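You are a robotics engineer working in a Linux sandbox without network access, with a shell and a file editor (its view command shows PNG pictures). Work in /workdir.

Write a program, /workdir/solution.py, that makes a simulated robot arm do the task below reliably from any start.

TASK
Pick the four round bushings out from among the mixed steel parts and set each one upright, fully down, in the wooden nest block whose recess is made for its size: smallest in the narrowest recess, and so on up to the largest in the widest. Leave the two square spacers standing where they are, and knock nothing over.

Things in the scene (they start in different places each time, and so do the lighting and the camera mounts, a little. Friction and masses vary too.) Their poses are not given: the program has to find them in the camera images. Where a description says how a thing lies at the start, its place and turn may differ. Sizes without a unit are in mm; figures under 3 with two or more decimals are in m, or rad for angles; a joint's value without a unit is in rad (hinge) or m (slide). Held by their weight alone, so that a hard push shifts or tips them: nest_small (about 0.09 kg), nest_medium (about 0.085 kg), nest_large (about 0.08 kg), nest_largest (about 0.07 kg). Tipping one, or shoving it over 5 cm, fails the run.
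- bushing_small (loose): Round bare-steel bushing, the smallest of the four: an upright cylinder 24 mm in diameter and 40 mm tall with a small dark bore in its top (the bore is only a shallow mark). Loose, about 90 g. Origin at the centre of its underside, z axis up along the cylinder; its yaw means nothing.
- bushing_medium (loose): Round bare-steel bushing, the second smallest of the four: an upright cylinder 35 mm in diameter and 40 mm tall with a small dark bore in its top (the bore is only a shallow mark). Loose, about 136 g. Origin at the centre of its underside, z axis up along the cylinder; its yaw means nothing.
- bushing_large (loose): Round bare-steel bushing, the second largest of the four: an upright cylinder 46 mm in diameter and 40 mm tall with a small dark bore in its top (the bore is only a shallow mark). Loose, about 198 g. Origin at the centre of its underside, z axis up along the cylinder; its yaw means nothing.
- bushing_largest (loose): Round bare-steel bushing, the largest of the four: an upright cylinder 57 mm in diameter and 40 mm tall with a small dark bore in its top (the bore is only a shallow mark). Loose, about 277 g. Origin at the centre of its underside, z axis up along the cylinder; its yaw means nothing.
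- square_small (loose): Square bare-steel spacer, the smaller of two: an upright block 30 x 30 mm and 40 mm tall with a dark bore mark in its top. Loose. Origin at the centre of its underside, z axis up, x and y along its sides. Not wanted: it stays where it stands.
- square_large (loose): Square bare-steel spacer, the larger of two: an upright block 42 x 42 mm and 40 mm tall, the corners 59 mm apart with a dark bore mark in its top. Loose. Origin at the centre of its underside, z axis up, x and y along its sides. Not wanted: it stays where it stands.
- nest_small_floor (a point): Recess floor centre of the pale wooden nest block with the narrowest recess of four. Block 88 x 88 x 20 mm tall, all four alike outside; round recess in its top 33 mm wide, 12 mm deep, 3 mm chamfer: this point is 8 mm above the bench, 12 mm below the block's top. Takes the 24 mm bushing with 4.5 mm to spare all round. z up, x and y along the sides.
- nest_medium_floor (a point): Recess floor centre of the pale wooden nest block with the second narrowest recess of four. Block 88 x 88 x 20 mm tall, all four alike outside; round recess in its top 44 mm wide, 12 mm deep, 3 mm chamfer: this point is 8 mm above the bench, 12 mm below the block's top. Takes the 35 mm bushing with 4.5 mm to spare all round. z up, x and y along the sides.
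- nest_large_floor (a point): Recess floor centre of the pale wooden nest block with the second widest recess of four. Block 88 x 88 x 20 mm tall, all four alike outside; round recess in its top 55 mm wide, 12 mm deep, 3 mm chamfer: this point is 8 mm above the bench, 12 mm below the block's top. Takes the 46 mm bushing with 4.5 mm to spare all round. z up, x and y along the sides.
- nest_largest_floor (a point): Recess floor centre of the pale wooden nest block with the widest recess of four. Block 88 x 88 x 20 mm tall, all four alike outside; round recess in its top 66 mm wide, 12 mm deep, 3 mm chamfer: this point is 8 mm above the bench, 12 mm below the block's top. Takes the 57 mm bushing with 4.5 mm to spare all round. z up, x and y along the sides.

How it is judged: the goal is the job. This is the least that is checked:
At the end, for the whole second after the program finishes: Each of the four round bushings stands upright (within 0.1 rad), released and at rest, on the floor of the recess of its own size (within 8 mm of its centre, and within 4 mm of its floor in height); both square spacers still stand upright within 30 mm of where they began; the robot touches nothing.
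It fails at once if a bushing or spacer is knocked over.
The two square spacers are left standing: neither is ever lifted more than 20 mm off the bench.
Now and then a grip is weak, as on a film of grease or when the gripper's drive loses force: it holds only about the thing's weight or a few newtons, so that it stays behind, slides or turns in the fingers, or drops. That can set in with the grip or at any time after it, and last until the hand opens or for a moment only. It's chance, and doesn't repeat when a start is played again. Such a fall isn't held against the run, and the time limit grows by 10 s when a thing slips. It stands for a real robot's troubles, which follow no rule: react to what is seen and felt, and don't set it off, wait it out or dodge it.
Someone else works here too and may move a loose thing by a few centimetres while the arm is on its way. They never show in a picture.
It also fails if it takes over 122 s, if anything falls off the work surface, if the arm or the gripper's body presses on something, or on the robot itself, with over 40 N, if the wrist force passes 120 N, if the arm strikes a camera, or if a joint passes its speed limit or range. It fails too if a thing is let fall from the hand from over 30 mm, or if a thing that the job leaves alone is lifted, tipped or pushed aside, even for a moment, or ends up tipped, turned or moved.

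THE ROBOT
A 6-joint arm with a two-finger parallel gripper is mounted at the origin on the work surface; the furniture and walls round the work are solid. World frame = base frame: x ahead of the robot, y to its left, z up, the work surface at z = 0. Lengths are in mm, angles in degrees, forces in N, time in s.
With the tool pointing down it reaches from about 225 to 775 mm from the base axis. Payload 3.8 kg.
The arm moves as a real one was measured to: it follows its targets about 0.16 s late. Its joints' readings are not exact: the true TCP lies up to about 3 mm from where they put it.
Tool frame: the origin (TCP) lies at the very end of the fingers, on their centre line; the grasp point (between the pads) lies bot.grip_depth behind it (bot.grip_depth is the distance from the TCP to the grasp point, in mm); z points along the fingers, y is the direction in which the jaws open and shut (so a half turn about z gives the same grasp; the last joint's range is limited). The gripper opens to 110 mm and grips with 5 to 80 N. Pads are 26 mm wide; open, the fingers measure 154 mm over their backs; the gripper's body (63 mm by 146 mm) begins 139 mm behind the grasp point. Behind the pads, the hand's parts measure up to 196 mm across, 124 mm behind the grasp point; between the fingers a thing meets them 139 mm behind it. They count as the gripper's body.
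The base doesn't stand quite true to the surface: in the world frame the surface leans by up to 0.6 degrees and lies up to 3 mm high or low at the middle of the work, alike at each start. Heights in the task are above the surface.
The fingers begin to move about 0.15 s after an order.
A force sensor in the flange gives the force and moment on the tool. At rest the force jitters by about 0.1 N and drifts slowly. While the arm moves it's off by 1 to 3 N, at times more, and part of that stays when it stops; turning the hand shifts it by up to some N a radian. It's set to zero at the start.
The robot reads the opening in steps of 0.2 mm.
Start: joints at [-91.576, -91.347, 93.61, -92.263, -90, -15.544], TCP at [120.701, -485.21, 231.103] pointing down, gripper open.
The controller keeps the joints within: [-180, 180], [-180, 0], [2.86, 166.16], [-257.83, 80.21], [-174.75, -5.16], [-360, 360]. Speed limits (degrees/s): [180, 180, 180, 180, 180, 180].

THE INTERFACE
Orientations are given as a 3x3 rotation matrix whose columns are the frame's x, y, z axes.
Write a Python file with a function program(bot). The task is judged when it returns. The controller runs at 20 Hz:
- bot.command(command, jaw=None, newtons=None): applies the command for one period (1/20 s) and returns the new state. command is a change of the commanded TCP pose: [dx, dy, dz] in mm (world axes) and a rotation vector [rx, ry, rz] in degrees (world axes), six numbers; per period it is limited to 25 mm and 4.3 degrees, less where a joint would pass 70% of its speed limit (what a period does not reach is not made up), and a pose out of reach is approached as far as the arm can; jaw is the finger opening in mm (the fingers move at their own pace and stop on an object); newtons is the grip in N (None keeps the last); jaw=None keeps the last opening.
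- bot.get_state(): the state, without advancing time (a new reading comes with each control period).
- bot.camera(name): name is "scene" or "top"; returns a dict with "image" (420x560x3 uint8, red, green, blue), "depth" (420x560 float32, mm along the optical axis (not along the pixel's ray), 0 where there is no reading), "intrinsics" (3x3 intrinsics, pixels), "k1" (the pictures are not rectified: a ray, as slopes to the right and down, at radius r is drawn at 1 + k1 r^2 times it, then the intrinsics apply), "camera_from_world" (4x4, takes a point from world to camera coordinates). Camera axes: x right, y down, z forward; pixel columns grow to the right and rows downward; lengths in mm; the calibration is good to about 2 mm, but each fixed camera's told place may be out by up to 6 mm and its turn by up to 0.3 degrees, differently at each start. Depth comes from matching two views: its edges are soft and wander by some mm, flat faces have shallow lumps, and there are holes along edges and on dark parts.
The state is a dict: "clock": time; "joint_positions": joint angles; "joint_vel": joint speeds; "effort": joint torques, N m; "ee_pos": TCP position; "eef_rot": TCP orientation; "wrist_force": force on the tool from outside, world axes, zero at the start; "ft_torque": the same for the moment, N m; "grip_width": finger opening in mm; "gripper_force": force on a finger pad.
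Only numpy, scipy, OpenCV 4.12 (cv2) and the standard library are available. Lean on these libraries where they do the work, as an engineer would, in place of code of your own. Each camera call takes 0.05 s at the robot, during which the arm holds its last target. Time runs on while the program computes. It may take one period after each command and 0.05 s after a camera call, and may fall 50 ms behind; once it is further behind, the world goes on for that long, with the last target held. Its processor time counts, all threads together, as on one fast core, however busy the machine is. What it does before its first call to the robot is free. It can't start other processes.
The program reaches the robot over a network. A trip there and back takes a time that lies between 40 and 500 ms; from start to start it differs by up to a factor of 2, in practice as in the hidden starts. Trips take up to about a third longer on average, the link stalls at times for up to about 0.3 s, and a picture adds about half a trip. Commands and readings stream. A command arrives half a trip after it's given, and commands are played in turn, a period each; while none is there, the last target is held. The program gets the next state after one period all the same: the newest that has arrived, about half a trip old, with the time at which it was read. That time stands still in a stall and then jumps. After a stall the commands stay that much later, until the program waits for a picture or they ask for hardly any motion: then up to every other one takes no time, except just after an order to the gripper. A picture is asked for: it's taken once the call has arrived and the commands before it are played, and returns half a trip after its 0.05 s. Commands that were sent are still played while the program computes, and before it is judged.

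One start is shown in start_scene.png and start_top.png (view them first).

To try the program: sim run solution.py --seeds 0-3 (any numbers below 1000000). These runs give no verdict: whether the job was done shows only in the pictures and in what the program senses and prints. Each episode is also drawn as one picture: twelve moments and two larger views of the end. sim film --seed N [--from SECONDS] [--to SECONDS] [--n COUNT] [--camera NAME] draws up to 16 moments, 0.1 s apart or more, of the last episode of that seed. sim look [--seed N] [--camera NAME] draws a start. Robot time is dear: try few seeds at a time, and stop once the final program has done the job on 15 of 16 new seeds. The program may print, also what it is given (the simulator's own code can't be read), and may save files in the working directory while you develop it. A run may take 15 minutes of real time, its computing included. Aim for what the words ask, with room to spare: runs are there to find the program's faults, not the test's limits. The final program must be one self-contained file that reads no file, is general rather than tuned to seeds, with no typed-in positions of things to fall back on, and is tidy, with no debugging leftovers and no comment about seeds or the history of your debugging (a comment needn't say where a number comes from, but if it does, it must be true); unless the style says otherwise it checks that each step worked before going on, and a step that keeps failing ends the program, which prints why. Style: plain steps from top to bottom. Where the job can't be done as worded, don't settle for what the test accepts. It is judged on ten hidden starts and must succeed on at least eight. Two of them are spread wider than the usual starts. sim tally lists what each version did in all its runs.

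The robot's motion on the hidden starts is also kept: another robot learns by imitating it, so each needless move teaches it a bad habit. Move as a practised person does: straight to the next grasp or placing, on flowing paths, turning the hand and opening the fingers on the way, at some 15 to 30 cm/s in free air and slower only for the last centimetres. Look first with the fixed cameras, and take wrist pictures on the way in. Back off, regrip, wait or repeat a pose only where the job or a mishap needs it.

View /workdir/start_scene.png

View /workdir/start_top.png

```bash
cd /workdir; ls -la; sim --help; sim run --help; sim look --help; sim film --help; nproc; python3 -c "import cv2,scipy,numpy;print(cv2.__version__,scipy.__version__,numpy.__version__)"; python3 -c "import matplotlib"
```

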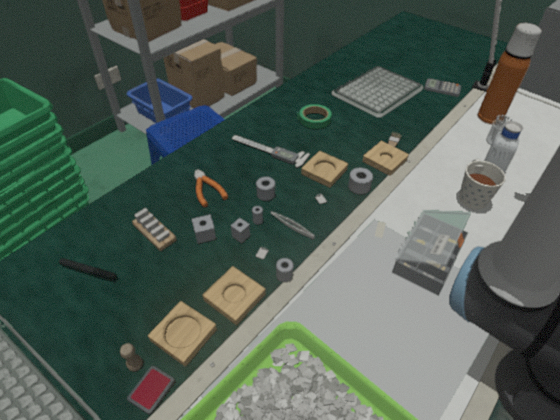

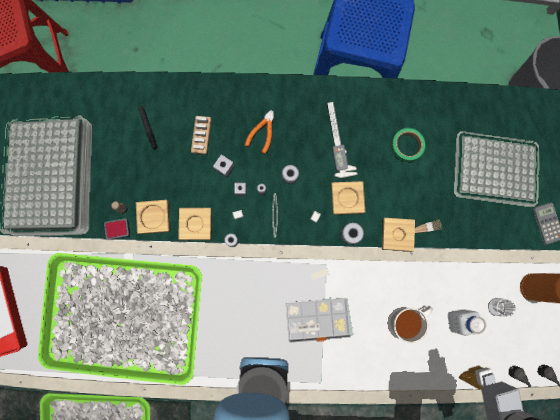

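```text
total 808
drwxr-xr-x  3 agent agent   4096 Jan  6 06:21 .
drwxr-xr-x 23 root  root    4096 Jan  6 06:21 ..
drwxr-xr-x  2 agent agent   4096 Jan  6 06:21 pics
-rw-r--r--  1 agent agent 418449 Jan  1  1970 start_scene.png
-rw-r--r--  1 agent agent 392680 Jan  1  1970 start_top.png
usage: sim [-h] {run,look,film,tally} ...

positional arguments:
  {run,look,film,tally}

options:
  -h, --help            show this help message and exit
usage: sim run [-h] [--seeds SEEDS] [--film] program

positional arguments:
  program

options:
  -h, --help     show this help message and exit
  --seeds SEEDS
  --film
usage: sim look [-h] [--seed SEED] [--camera CAMERA]

options:
  -h, --help       show this help message and exit
  --seed SEED
  --camera CAMERA
usage: sim film [-h] [--seed SEED] [--from START] [--to STOP] [--n N]
                [--camera CAMERA]

options:
  -h, --help       show this help message and exit
  --seed SEED
  --from START
  --to STOP
  --n N
  --camera CAMERA
4
4.12.0 1.16.1 2.3.5
Traceback (most recent call last):
  File "<string>", line 1, in <module>
    import matplotlib
ModuleNotFoundError: No module named 'matplotlib'
```

```bash
cd /workdir; mkdir -p data; cat > grab.py <<'E'
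import numpy as np, pickle, time, os
def program(bot):
    s=bot.get_state(); print(s, bot.grip_depth, [a for a in dir(bot) if not a.startswith('_')])
    d={}
    for n in ("top","scene","top","scene"):
        c=bot.camera(n); d.setdefault(n,[]).append(c); print(n,bot.get_state()['clock'])
    d['state']=s
    k=len(os.listdir('data'))
    pickle.dump(d,open('data/g%d_%d.pkl'%(k,os.getpid()),'wb'))
    for n in ("top","scene"):
        c=d[n][0]; print(c['intrinsics'],c['k1'],np.linalg.inv(c['camera_from_world']).round(3))
E
sim run grab.py --seeds 0-0; ls data pics; sim tally
```

```text
seed 0: ran (1.81 s)
  peaks (forces smoothed over 0.04 s; joint_speed as a share of its limit): {'wrist_N': 0.03, 'joint_speed': 0.0}
  printed:
    {'clock': 0.0, 'joint_positions': array([-91.57607358, -91.34643209,  93.60984457, -92.26362293,
           -90.00021046, -15.54480335]), 'joint_vel': array([ 0.06211755, -0.01121494, -0.08852002, -0.04166043, -0.08885475,
            0.01198723]), 'effort': array([ 1.20375547e-01, -2.35066091e+01, -2.45661555e+01, -2.82929834e+00,
            8.37084734e-03,  6.05829986e-03]), 'ee_pos': array([ 120.69903077, -485.21227311,  231.10148226]), 'eef_rot': array([[-2.41392303e-01,  9.70427615e-01, -3.77284407e-06],
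           [ 9.70427615e-01,  2.41392303e-01, -3.57078690e-06],
           [-2.55445470e-06, -4.52323254e-06, -1.00000000e+00]]), 'wrist_force': array([0., 0., 0.]), 'ft_torque': array([-5.70504880e-05, -8.02718592e-04,  4.85572824e-04]), 'gripper_force': 0.0, 'grip_width': 110.49400000000001} 18.9 ['Unreachable', 'camera', 'command', 'get_state', 'grip_depth']
    top 0.1
    scene 0.225
    top 0.3583
    scene 0.4833
    [[475.99680883   0.         278.17620829]
     [  0.         475.99680883 211.78828771]
     [  0.           0.           1.        ]] -0.14118390784798526 [[ 3.000000e-03 -9.880000e-01  1.560000e-01  4.011720e+02]
     [-1.000000e+00 -3.000000e-03 -3.000000e-03 -8.452000e+00]
     [ 4.000000e-03 -1.560000e-01 -9.880000e-01  1.341529e+03]
     [ 0.000000e+00  0.000000e+00  0.000000e+00  1.000000e+00]]
    [[419.70686088   0.         279.76712035]
     [  0.         419.70686088 206.28583951]
     [  0.           0.           1.        ]] -0.037887641853251976 [[-8.28000e-01 -3.98000e-01  3.95000e-01  1.95956e+02]
     [-5.60000e-01  6.06000e-01 -5.65000e-01  4.96807e+02]
     [-1.40000e-02 -6.89000e-01 -7.25000e-01  7.33554e+02]
     [ 0.00000e+00  0.00000e+00  0.00000e+00  1.00000e+00]]
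1 run
data:
g0_875.pkl

pics:
version 1, grab.py: 1 runs, on seeds 0; peak wrist force 0 N, highest fall 0 mm, largest shift of a thing to be left alone 0 mm
The program as it stands hasn't run.
```

```bash
cd /workdir; sim run grab.py --seeds 1-7 | grep -E "seed|top|scene"; ls data pics; cat > viz.py <<'E'
import pickle,glob,numpy as np,cv2,sys
def cloud(c):
    K=c['intrinsics'];h,w=c['depth'].shape
    uv=np.stack(np.meshgrid(np.arange(w),np.arange(h)),-1).astype(np.float64).reshape(-1,1,2)
    n=cv2.undistortPointsIter(uv,K,np.array([c['k1'],0,0,0.]),None,None,(3,30,1e-9)).reshape(h,w,2)
    P=np.dstack([n,np.ones((h,w))])*c['depth'][...,None]
    T=np.linalg.inv(c['camera_from_world'])
    W=P@T[:3,:3].T+T[:3,3]; W[c['depth']==0]=np.nan
    return W
if __name__=="__main__":
  for f in sorted(glob.glob('data/g*.pkl')):
    d=pickle.load(open(f,'rb'));rows=[]
    for n,box in(('top',(slice(90,270),slice(90,470))),('scene',(slice(110,390),slice(90,470)))):
        c=d[n][0];W=cloud(c)
        z=cv2.applyColorMap(np.clip(np.nan_to_num(W[...,2]+10)*4,0,255).astype(np.uint8),cv2.COLORMAP_TURBO);z[c['depth']==0]=0
        rows.append(np.hstack([c['image'][box][...,::-1],z[box]]))
    cv2.imwrite('pics/v_'+f[5:7]+'.png',cv2.resize(np.vstack(rows),None,fx=2.5,fy=2.5,interpolation=cv2.INTER_CUBIC))
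E
python3 viz.py
```

View /workdir/pics/v_g0.png

```text
seed 1: ran (1.82 s)
    top 0.1083
    scene 0.2333
    top 0.3667
    scene 0.4917
seed 2: ran (1.92 s)
    top 0.1167
    scene 0.275
    top 0.4333
    scene 0.5833
seed 3: ran (1.82 s)
    top 0.1083
    scene 0.2333
    top 0.3667
    scene 0.5
seed 4: ran (1.94 s)
    top 0.125
    scene 0.2833
    top 0.45
    scene 0.6083
seed 5: ran (1.89 s)
    top 0.1167
    scene 0.2583
    top 0.4083
    scene 0.5583
seed 6: ran (2.08 s)
    top 0.15
    scene 0.3417
    top 0.5417
    scene 0.7333
seed 7: ran (1.94 s)
    top 0.125
    scene 0.2833
    top 0.45
    scene 0.6083
data:
g0_875.pkl
g1_915.pkl
g2_911.pkl
g3_909.pkl
g4_913.pkl
g5_942.pkl
g6_945.pkl
g7_948.pkl

pics:
```

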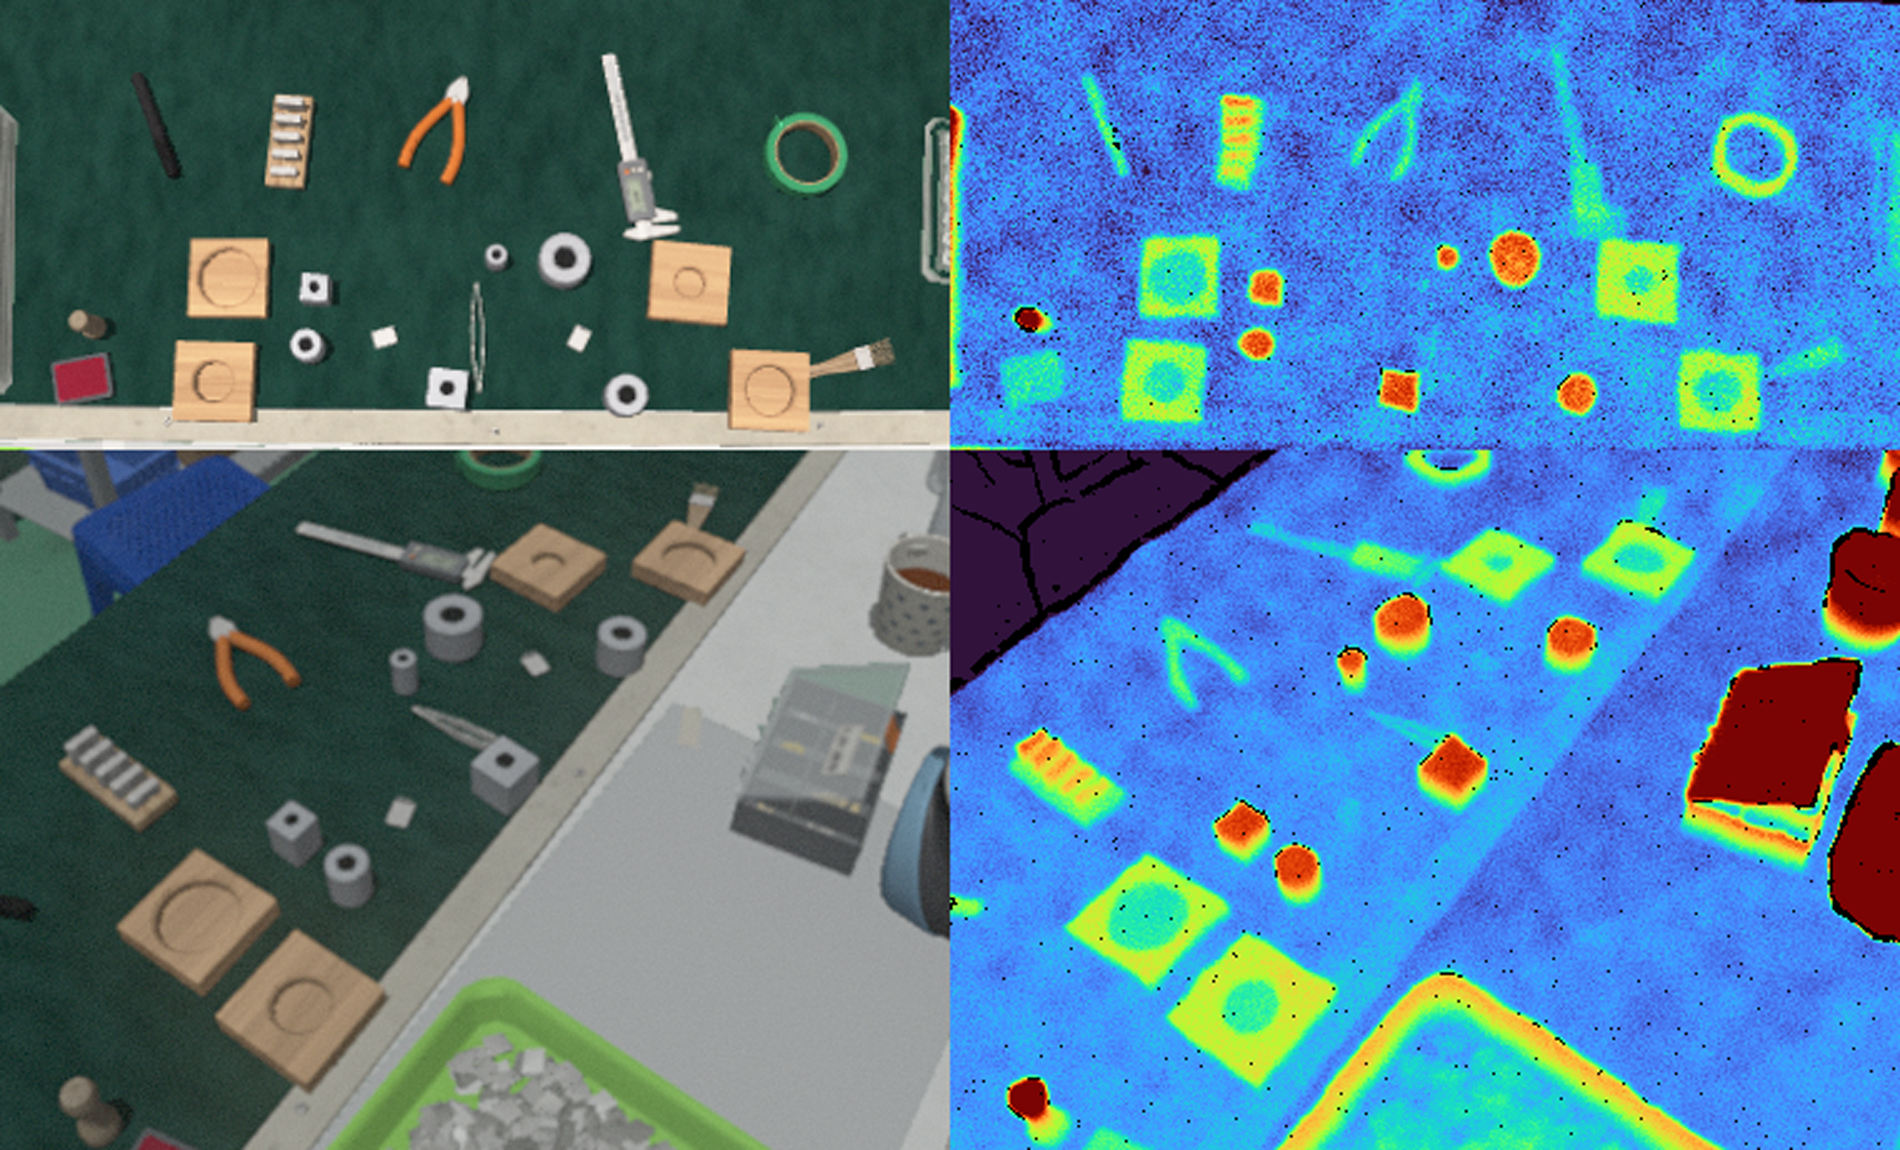

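```bash
cd /workdir; cat > v2.py <<'E'
from viz import *
ims=[]
for f in sorted(glob.glob('data/g*.pkl')):
    d=pickle.load(open(f,'rb'))
    ims.append(cv2.resize(d['top'][0]['image'][100:270,90:470,::-1],None,fx=2.2,fy=2.2,interpolation=cv2.INTER_CUBIC))
    for n in('top','scene'):
        c=d[n][0];W=cloud(c);m=(W[...,0]>430)&(W[...,0]<750)&(abs(W[...,1])<400)&(abs(W[...,2])<12)
        P=W[m]
        for i in range(5):
            A=np.c_[P[:,0]-520,P[:,1],np.ones(len(P))];p=np.linalg.lstsq(A,P[:,2],rcond=None)[0];r=P[:,2]-A@p;s=r.std();P=P[abs(r)<2.5*s]
        print(f,n,np.degrees(p[:2]).round(2),p[2].round(1),s.round(2),np.linalg.inv(c['camera_from_world'])[:3,3].round(0),c['intrinsics'][0,0].round(1),round(c['k1'],3),d['state']['ee_pos'].round(0))
cv2.imwrite('pics/all.png',np.vstack([np.hstack(ims[i:i+2]) for i in range(0,8,2)]))
d=pickle.load(open(sorted(glob.glob('data/g*.pkl'))[0],'rb'))
W=cloud(d['top'][0]).reshape(-1,3);W=W[~np.isnan(W[:,0])]
H=np.full((350,500),-50.);i=((900-W[:,0])/3).astype(int);j=((750-W[:,1])/3).astype(int);m=(i>=0)&(i<350)&(j>=0)&(j<500)
np.maximum.at(H,(i[m],j[m]),W[m,2]);H=cv2.dilate(H,np.ones((2,2)))
im=cv2.resize(cv2.applyColorMap(np.clip(H+5,0,255).astype(np.uint8),cv2.COLORMAP_TURBO),None,fx=3,fy=3)
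for x in range(-100,901,100): cv2.putText(im,str(x),(0,900-x),0,.5,(255,255,255));cv2.line(im,(0,900-x),(1500,900-x),(90,90,90))
for y in range(-700,701,100): cv2.putText(im,str(y),(750-y,15),0,.5,(255,255,255));cv2.line(im,(750-y,0),(750-y,1050),(90,90,90))
cv2.imwrite('pics/hm.png',im)
E
python3 v2.py
```

View /workdir/pics/all.png

View /workdir/pics/hm.png

```text
data/g0_875.pkl top [-0.1  -0.14] 0.9 3.34 [ 401.   -8. 1342.] 476.0 -0.141 [ 121. -485.  231.]
data/g0_875.pkl scene [-0.53  0.2 ] 2.7 1.87 [196. 497. 734.] 419.7 -0.038 [ 121. -485.  231.]
data/g1_915.pkl top [-0.11 -0.27] 3.9 3.28 [ 403.  -27. 1361.] 476.0 -0.141 [ 121. -485.  231.]
data/g1_915.pkl scene [-0.1 -0.2] 1.5 1.98 [201. 508. 746.] 419.7 -0.038 [ 121. -485.  231.]
data/g2_911.pkl top [-0.28  0.12] -1.5 3.36 [ 401.  -19. 1337.] 476.0 -0.141 [ 121. -485.  231.]
data/g2_911.pkl scene [-0.07  0.14] -5.1 2.09 [212. 515. 736.] 419.7 -0.038 [ 121. -485.  231.]
data/g3_909.pkl top [0.07 0.02] 0.2 3.53 [ 387.  -27. 1366.] 476.0 -0.141 [ 121. -485.  231.]
data/g3_909.pkl scene [-0.17  0.19] -6.1 2.1 [191. 497. 742.] 419.7 -0.038 [ 121. -485.  231.]
data/g4_913.pkl top [-0.3  -0.11] -8.1 2.79 [ 403.  -21. 1334.] 476.0 -0.141 [ 121. -485.  231.]
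data/g4_913.pkl scene [-0.44 -0.06] 3.8 1.99 [207. 519. 758.] 419.7 -0.038 [ 121. -485.  231.]
data/g5_942.pkl top [-0.17 -0.11] -5.1 3.24 [ 378.  -21. 1364.] 476.0 -0.141 [ 121. -485.  231.]
data/g5_942.pkl scene [-0.23 -0.14] 1.8 1.96 [203. 524. 735.] 419.7 -0.038 [ 121. -485.  231.]
data/g6_945.pkl top [ 0.   -0.15] 7.2 2.64 [ 385.  -39. 1365.] 476.0 -0.141 [ 121. -485.  231.]
data/g6_945.pkl scene [ 0.03 -0.09] 2.7 2.08 [214. 525. 759.] 419.7 -0.038 [ 121. -485.  231.]
data/g7_948.pkl top [ 0.1  -0.02] 6.7 2.74 [ 402.  -10. 1334.] 476.0 -0.141 [ 121. -485.  231.]
data/g7_948.pkl scene [-0.48 -0.01] -0.9 1.93 [182. 503. 731.] 419.7 -0.038 [ 121. -485.  231.]
```

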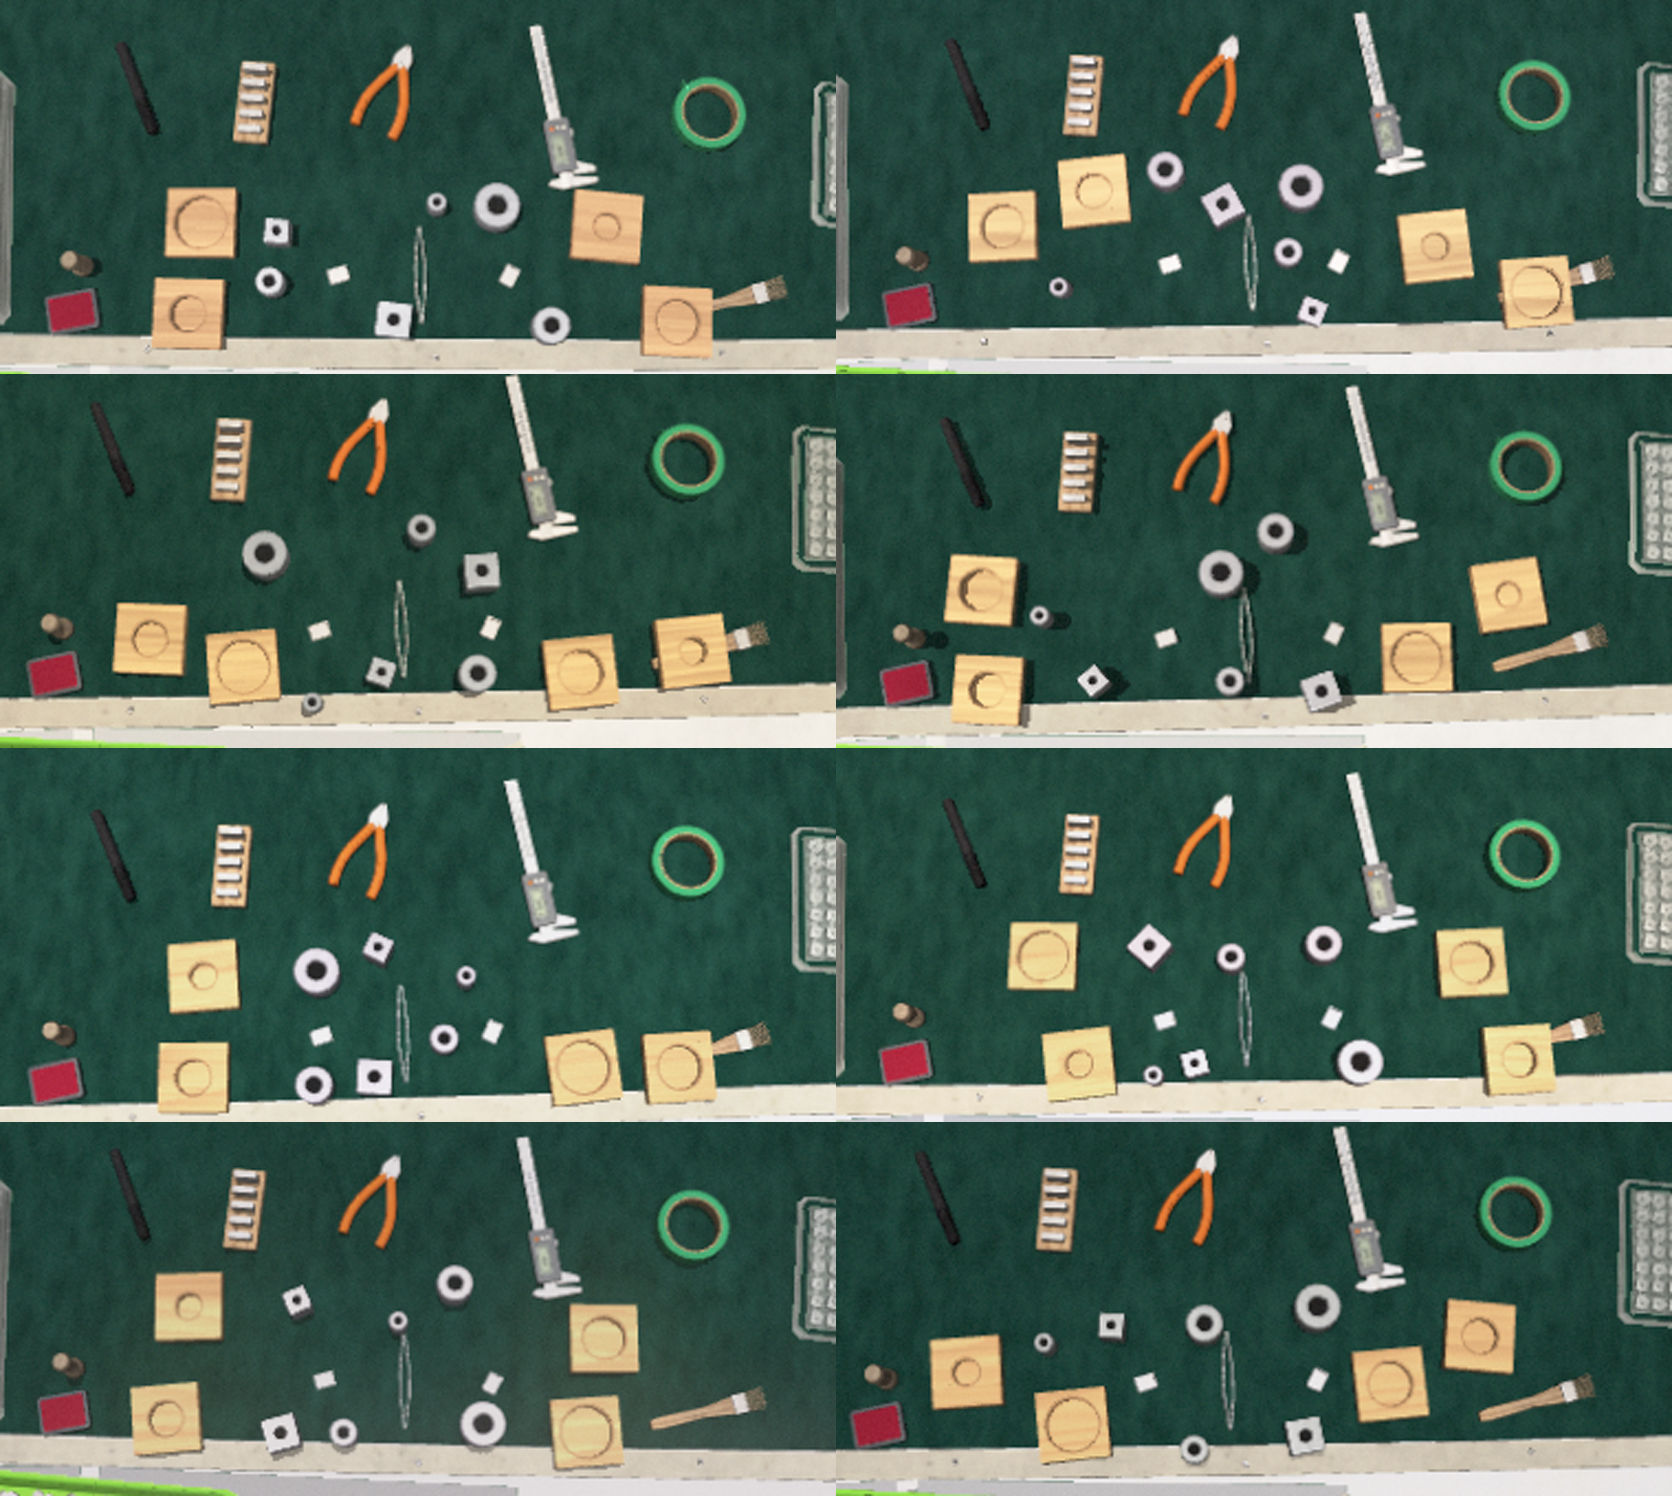

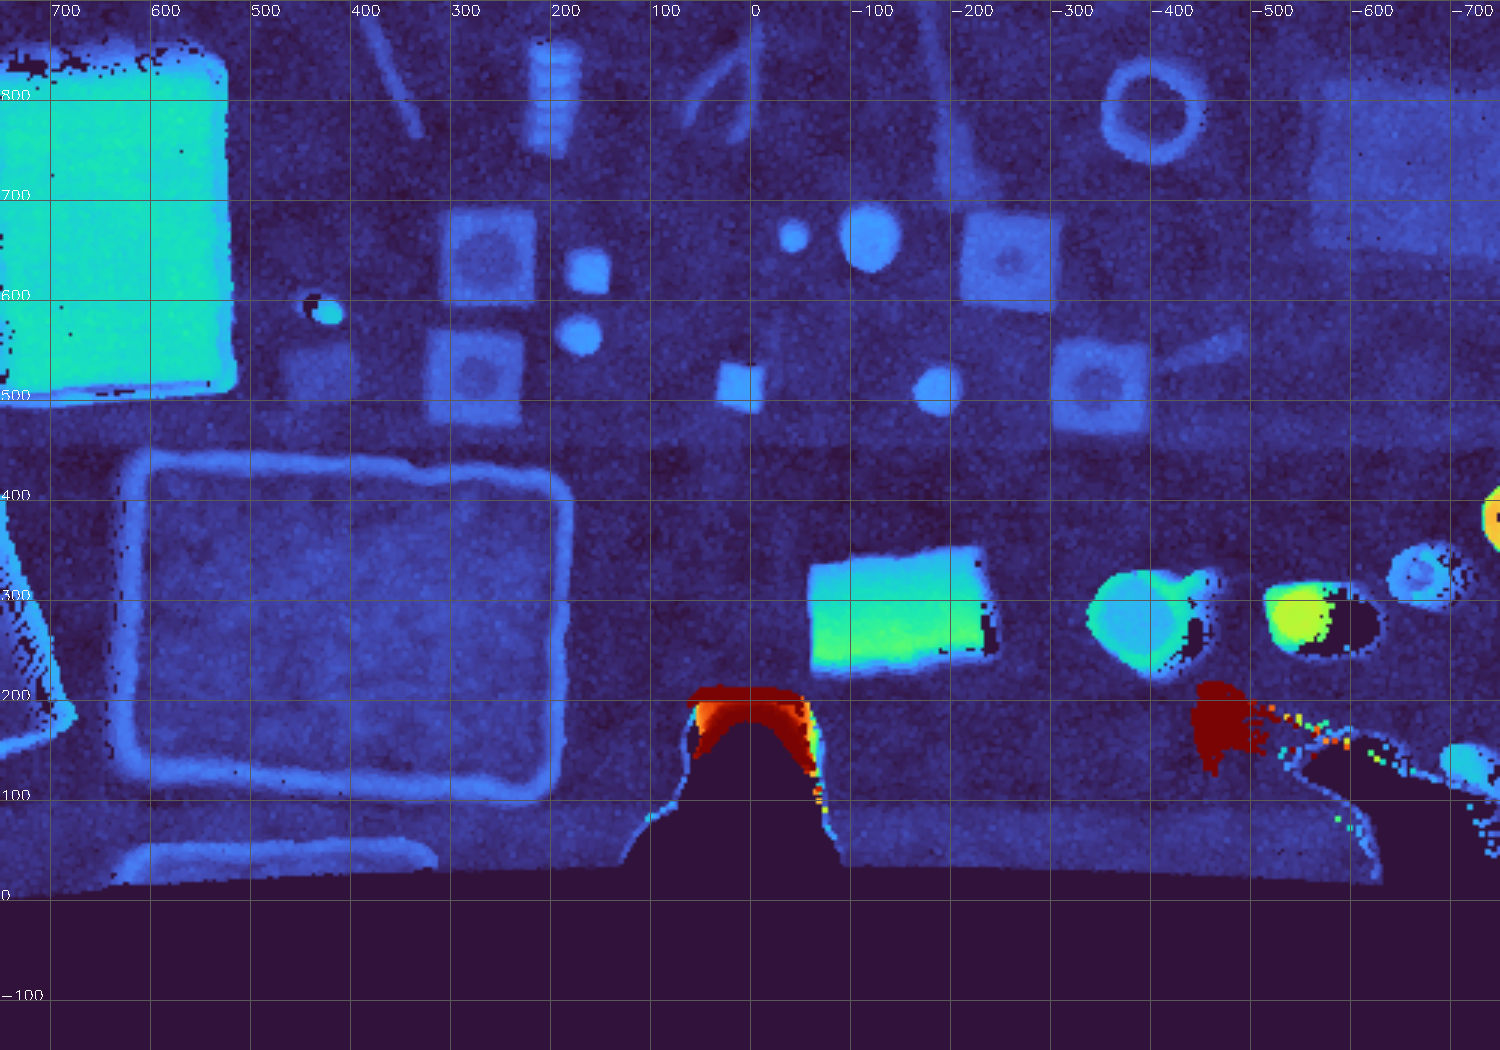

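```bash
cd /workdir; cat > v3.py <<'E'
from viz import *
from scipy import ndimage as ndi
def plane(W):
    m=(W[...,0]>430)&(W[...,0]<750)&(abs(W[...,1])<400)&(abs(W[...,2])<14);P=W[m]
    for i in range(5):
        A=np.c_[P[:,0],P[:,1],np.ones(len(P))];p=np.linalg.lstsq(A,P[:,2],rcond=None)[0];r=P[:,2]-A@p;s=r.std();P=P[abs(r)<2.5*s]
    return p
def proj(c,P):
    T=c['camera_from_world'];q=P@T[:3,:3].T+T[:3,3];n=q[...,:2]/q[...,2:];n=n*(1+c['k1']*(n**2).sum(-1,keepdims=True));K=c['intrinsics']
    return (n*[K[0,0],K[1,1]]+K[:2,2]).astype(np.float32)
rows=[]
for f in sorted(glob.glob('data/g*.pkl'))[:4]:
    d=pickle.load(open(f,'rb'));V={}
    for n in('top','scene'):
        c=d[n][0];W=cloud(c);p=plane(W);V[n]=(c,W,p,W[...,2]-W[...,0]*p[0]-W[...,1]*p[1]-p[2])
    c,W,p,h=V['top'];m=(h>30)&(W[...,0]>440)&(W[...,0]<740)&(abs(W[...,1])<400)
    L,n=ndi.label(m);C=[W[L==i].mean(0)[:2] for i in range(1,n+1) if (L==i).sum()>20][:6]
    for n in V:
        c,W,p,h=V[n];a=[];b=[]
        for x in C:
            g=np.arange(-45,45,.6);X,Y=np.meshgrid(x[0]-g,x[1]-g,indexing='ij');uv=proj(c,np.dstack([X,Y,p[0]*X+p[1]*Y+p[2]+40]))
            a.append(cv2.remap(c['image'],uv,None,cv2.INTER_CUBIC)[...,::-1]);b.append(cv2.applyColorMap(np.clip((cv2.remap(np.nan_to_num(h,nan=-10).astype(np.float32),uv,None,cv2.INTER_NEAREST)+10)*4,0,255).astype(np.uint8),cv2.COLORMAP_TURBO))
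        rows.append(np.hstack(a+b))
cv2.imwrite('pics/p.png',np.vstack(rows))
E
python3 v3.py
```

View /workdir/pics/p.png

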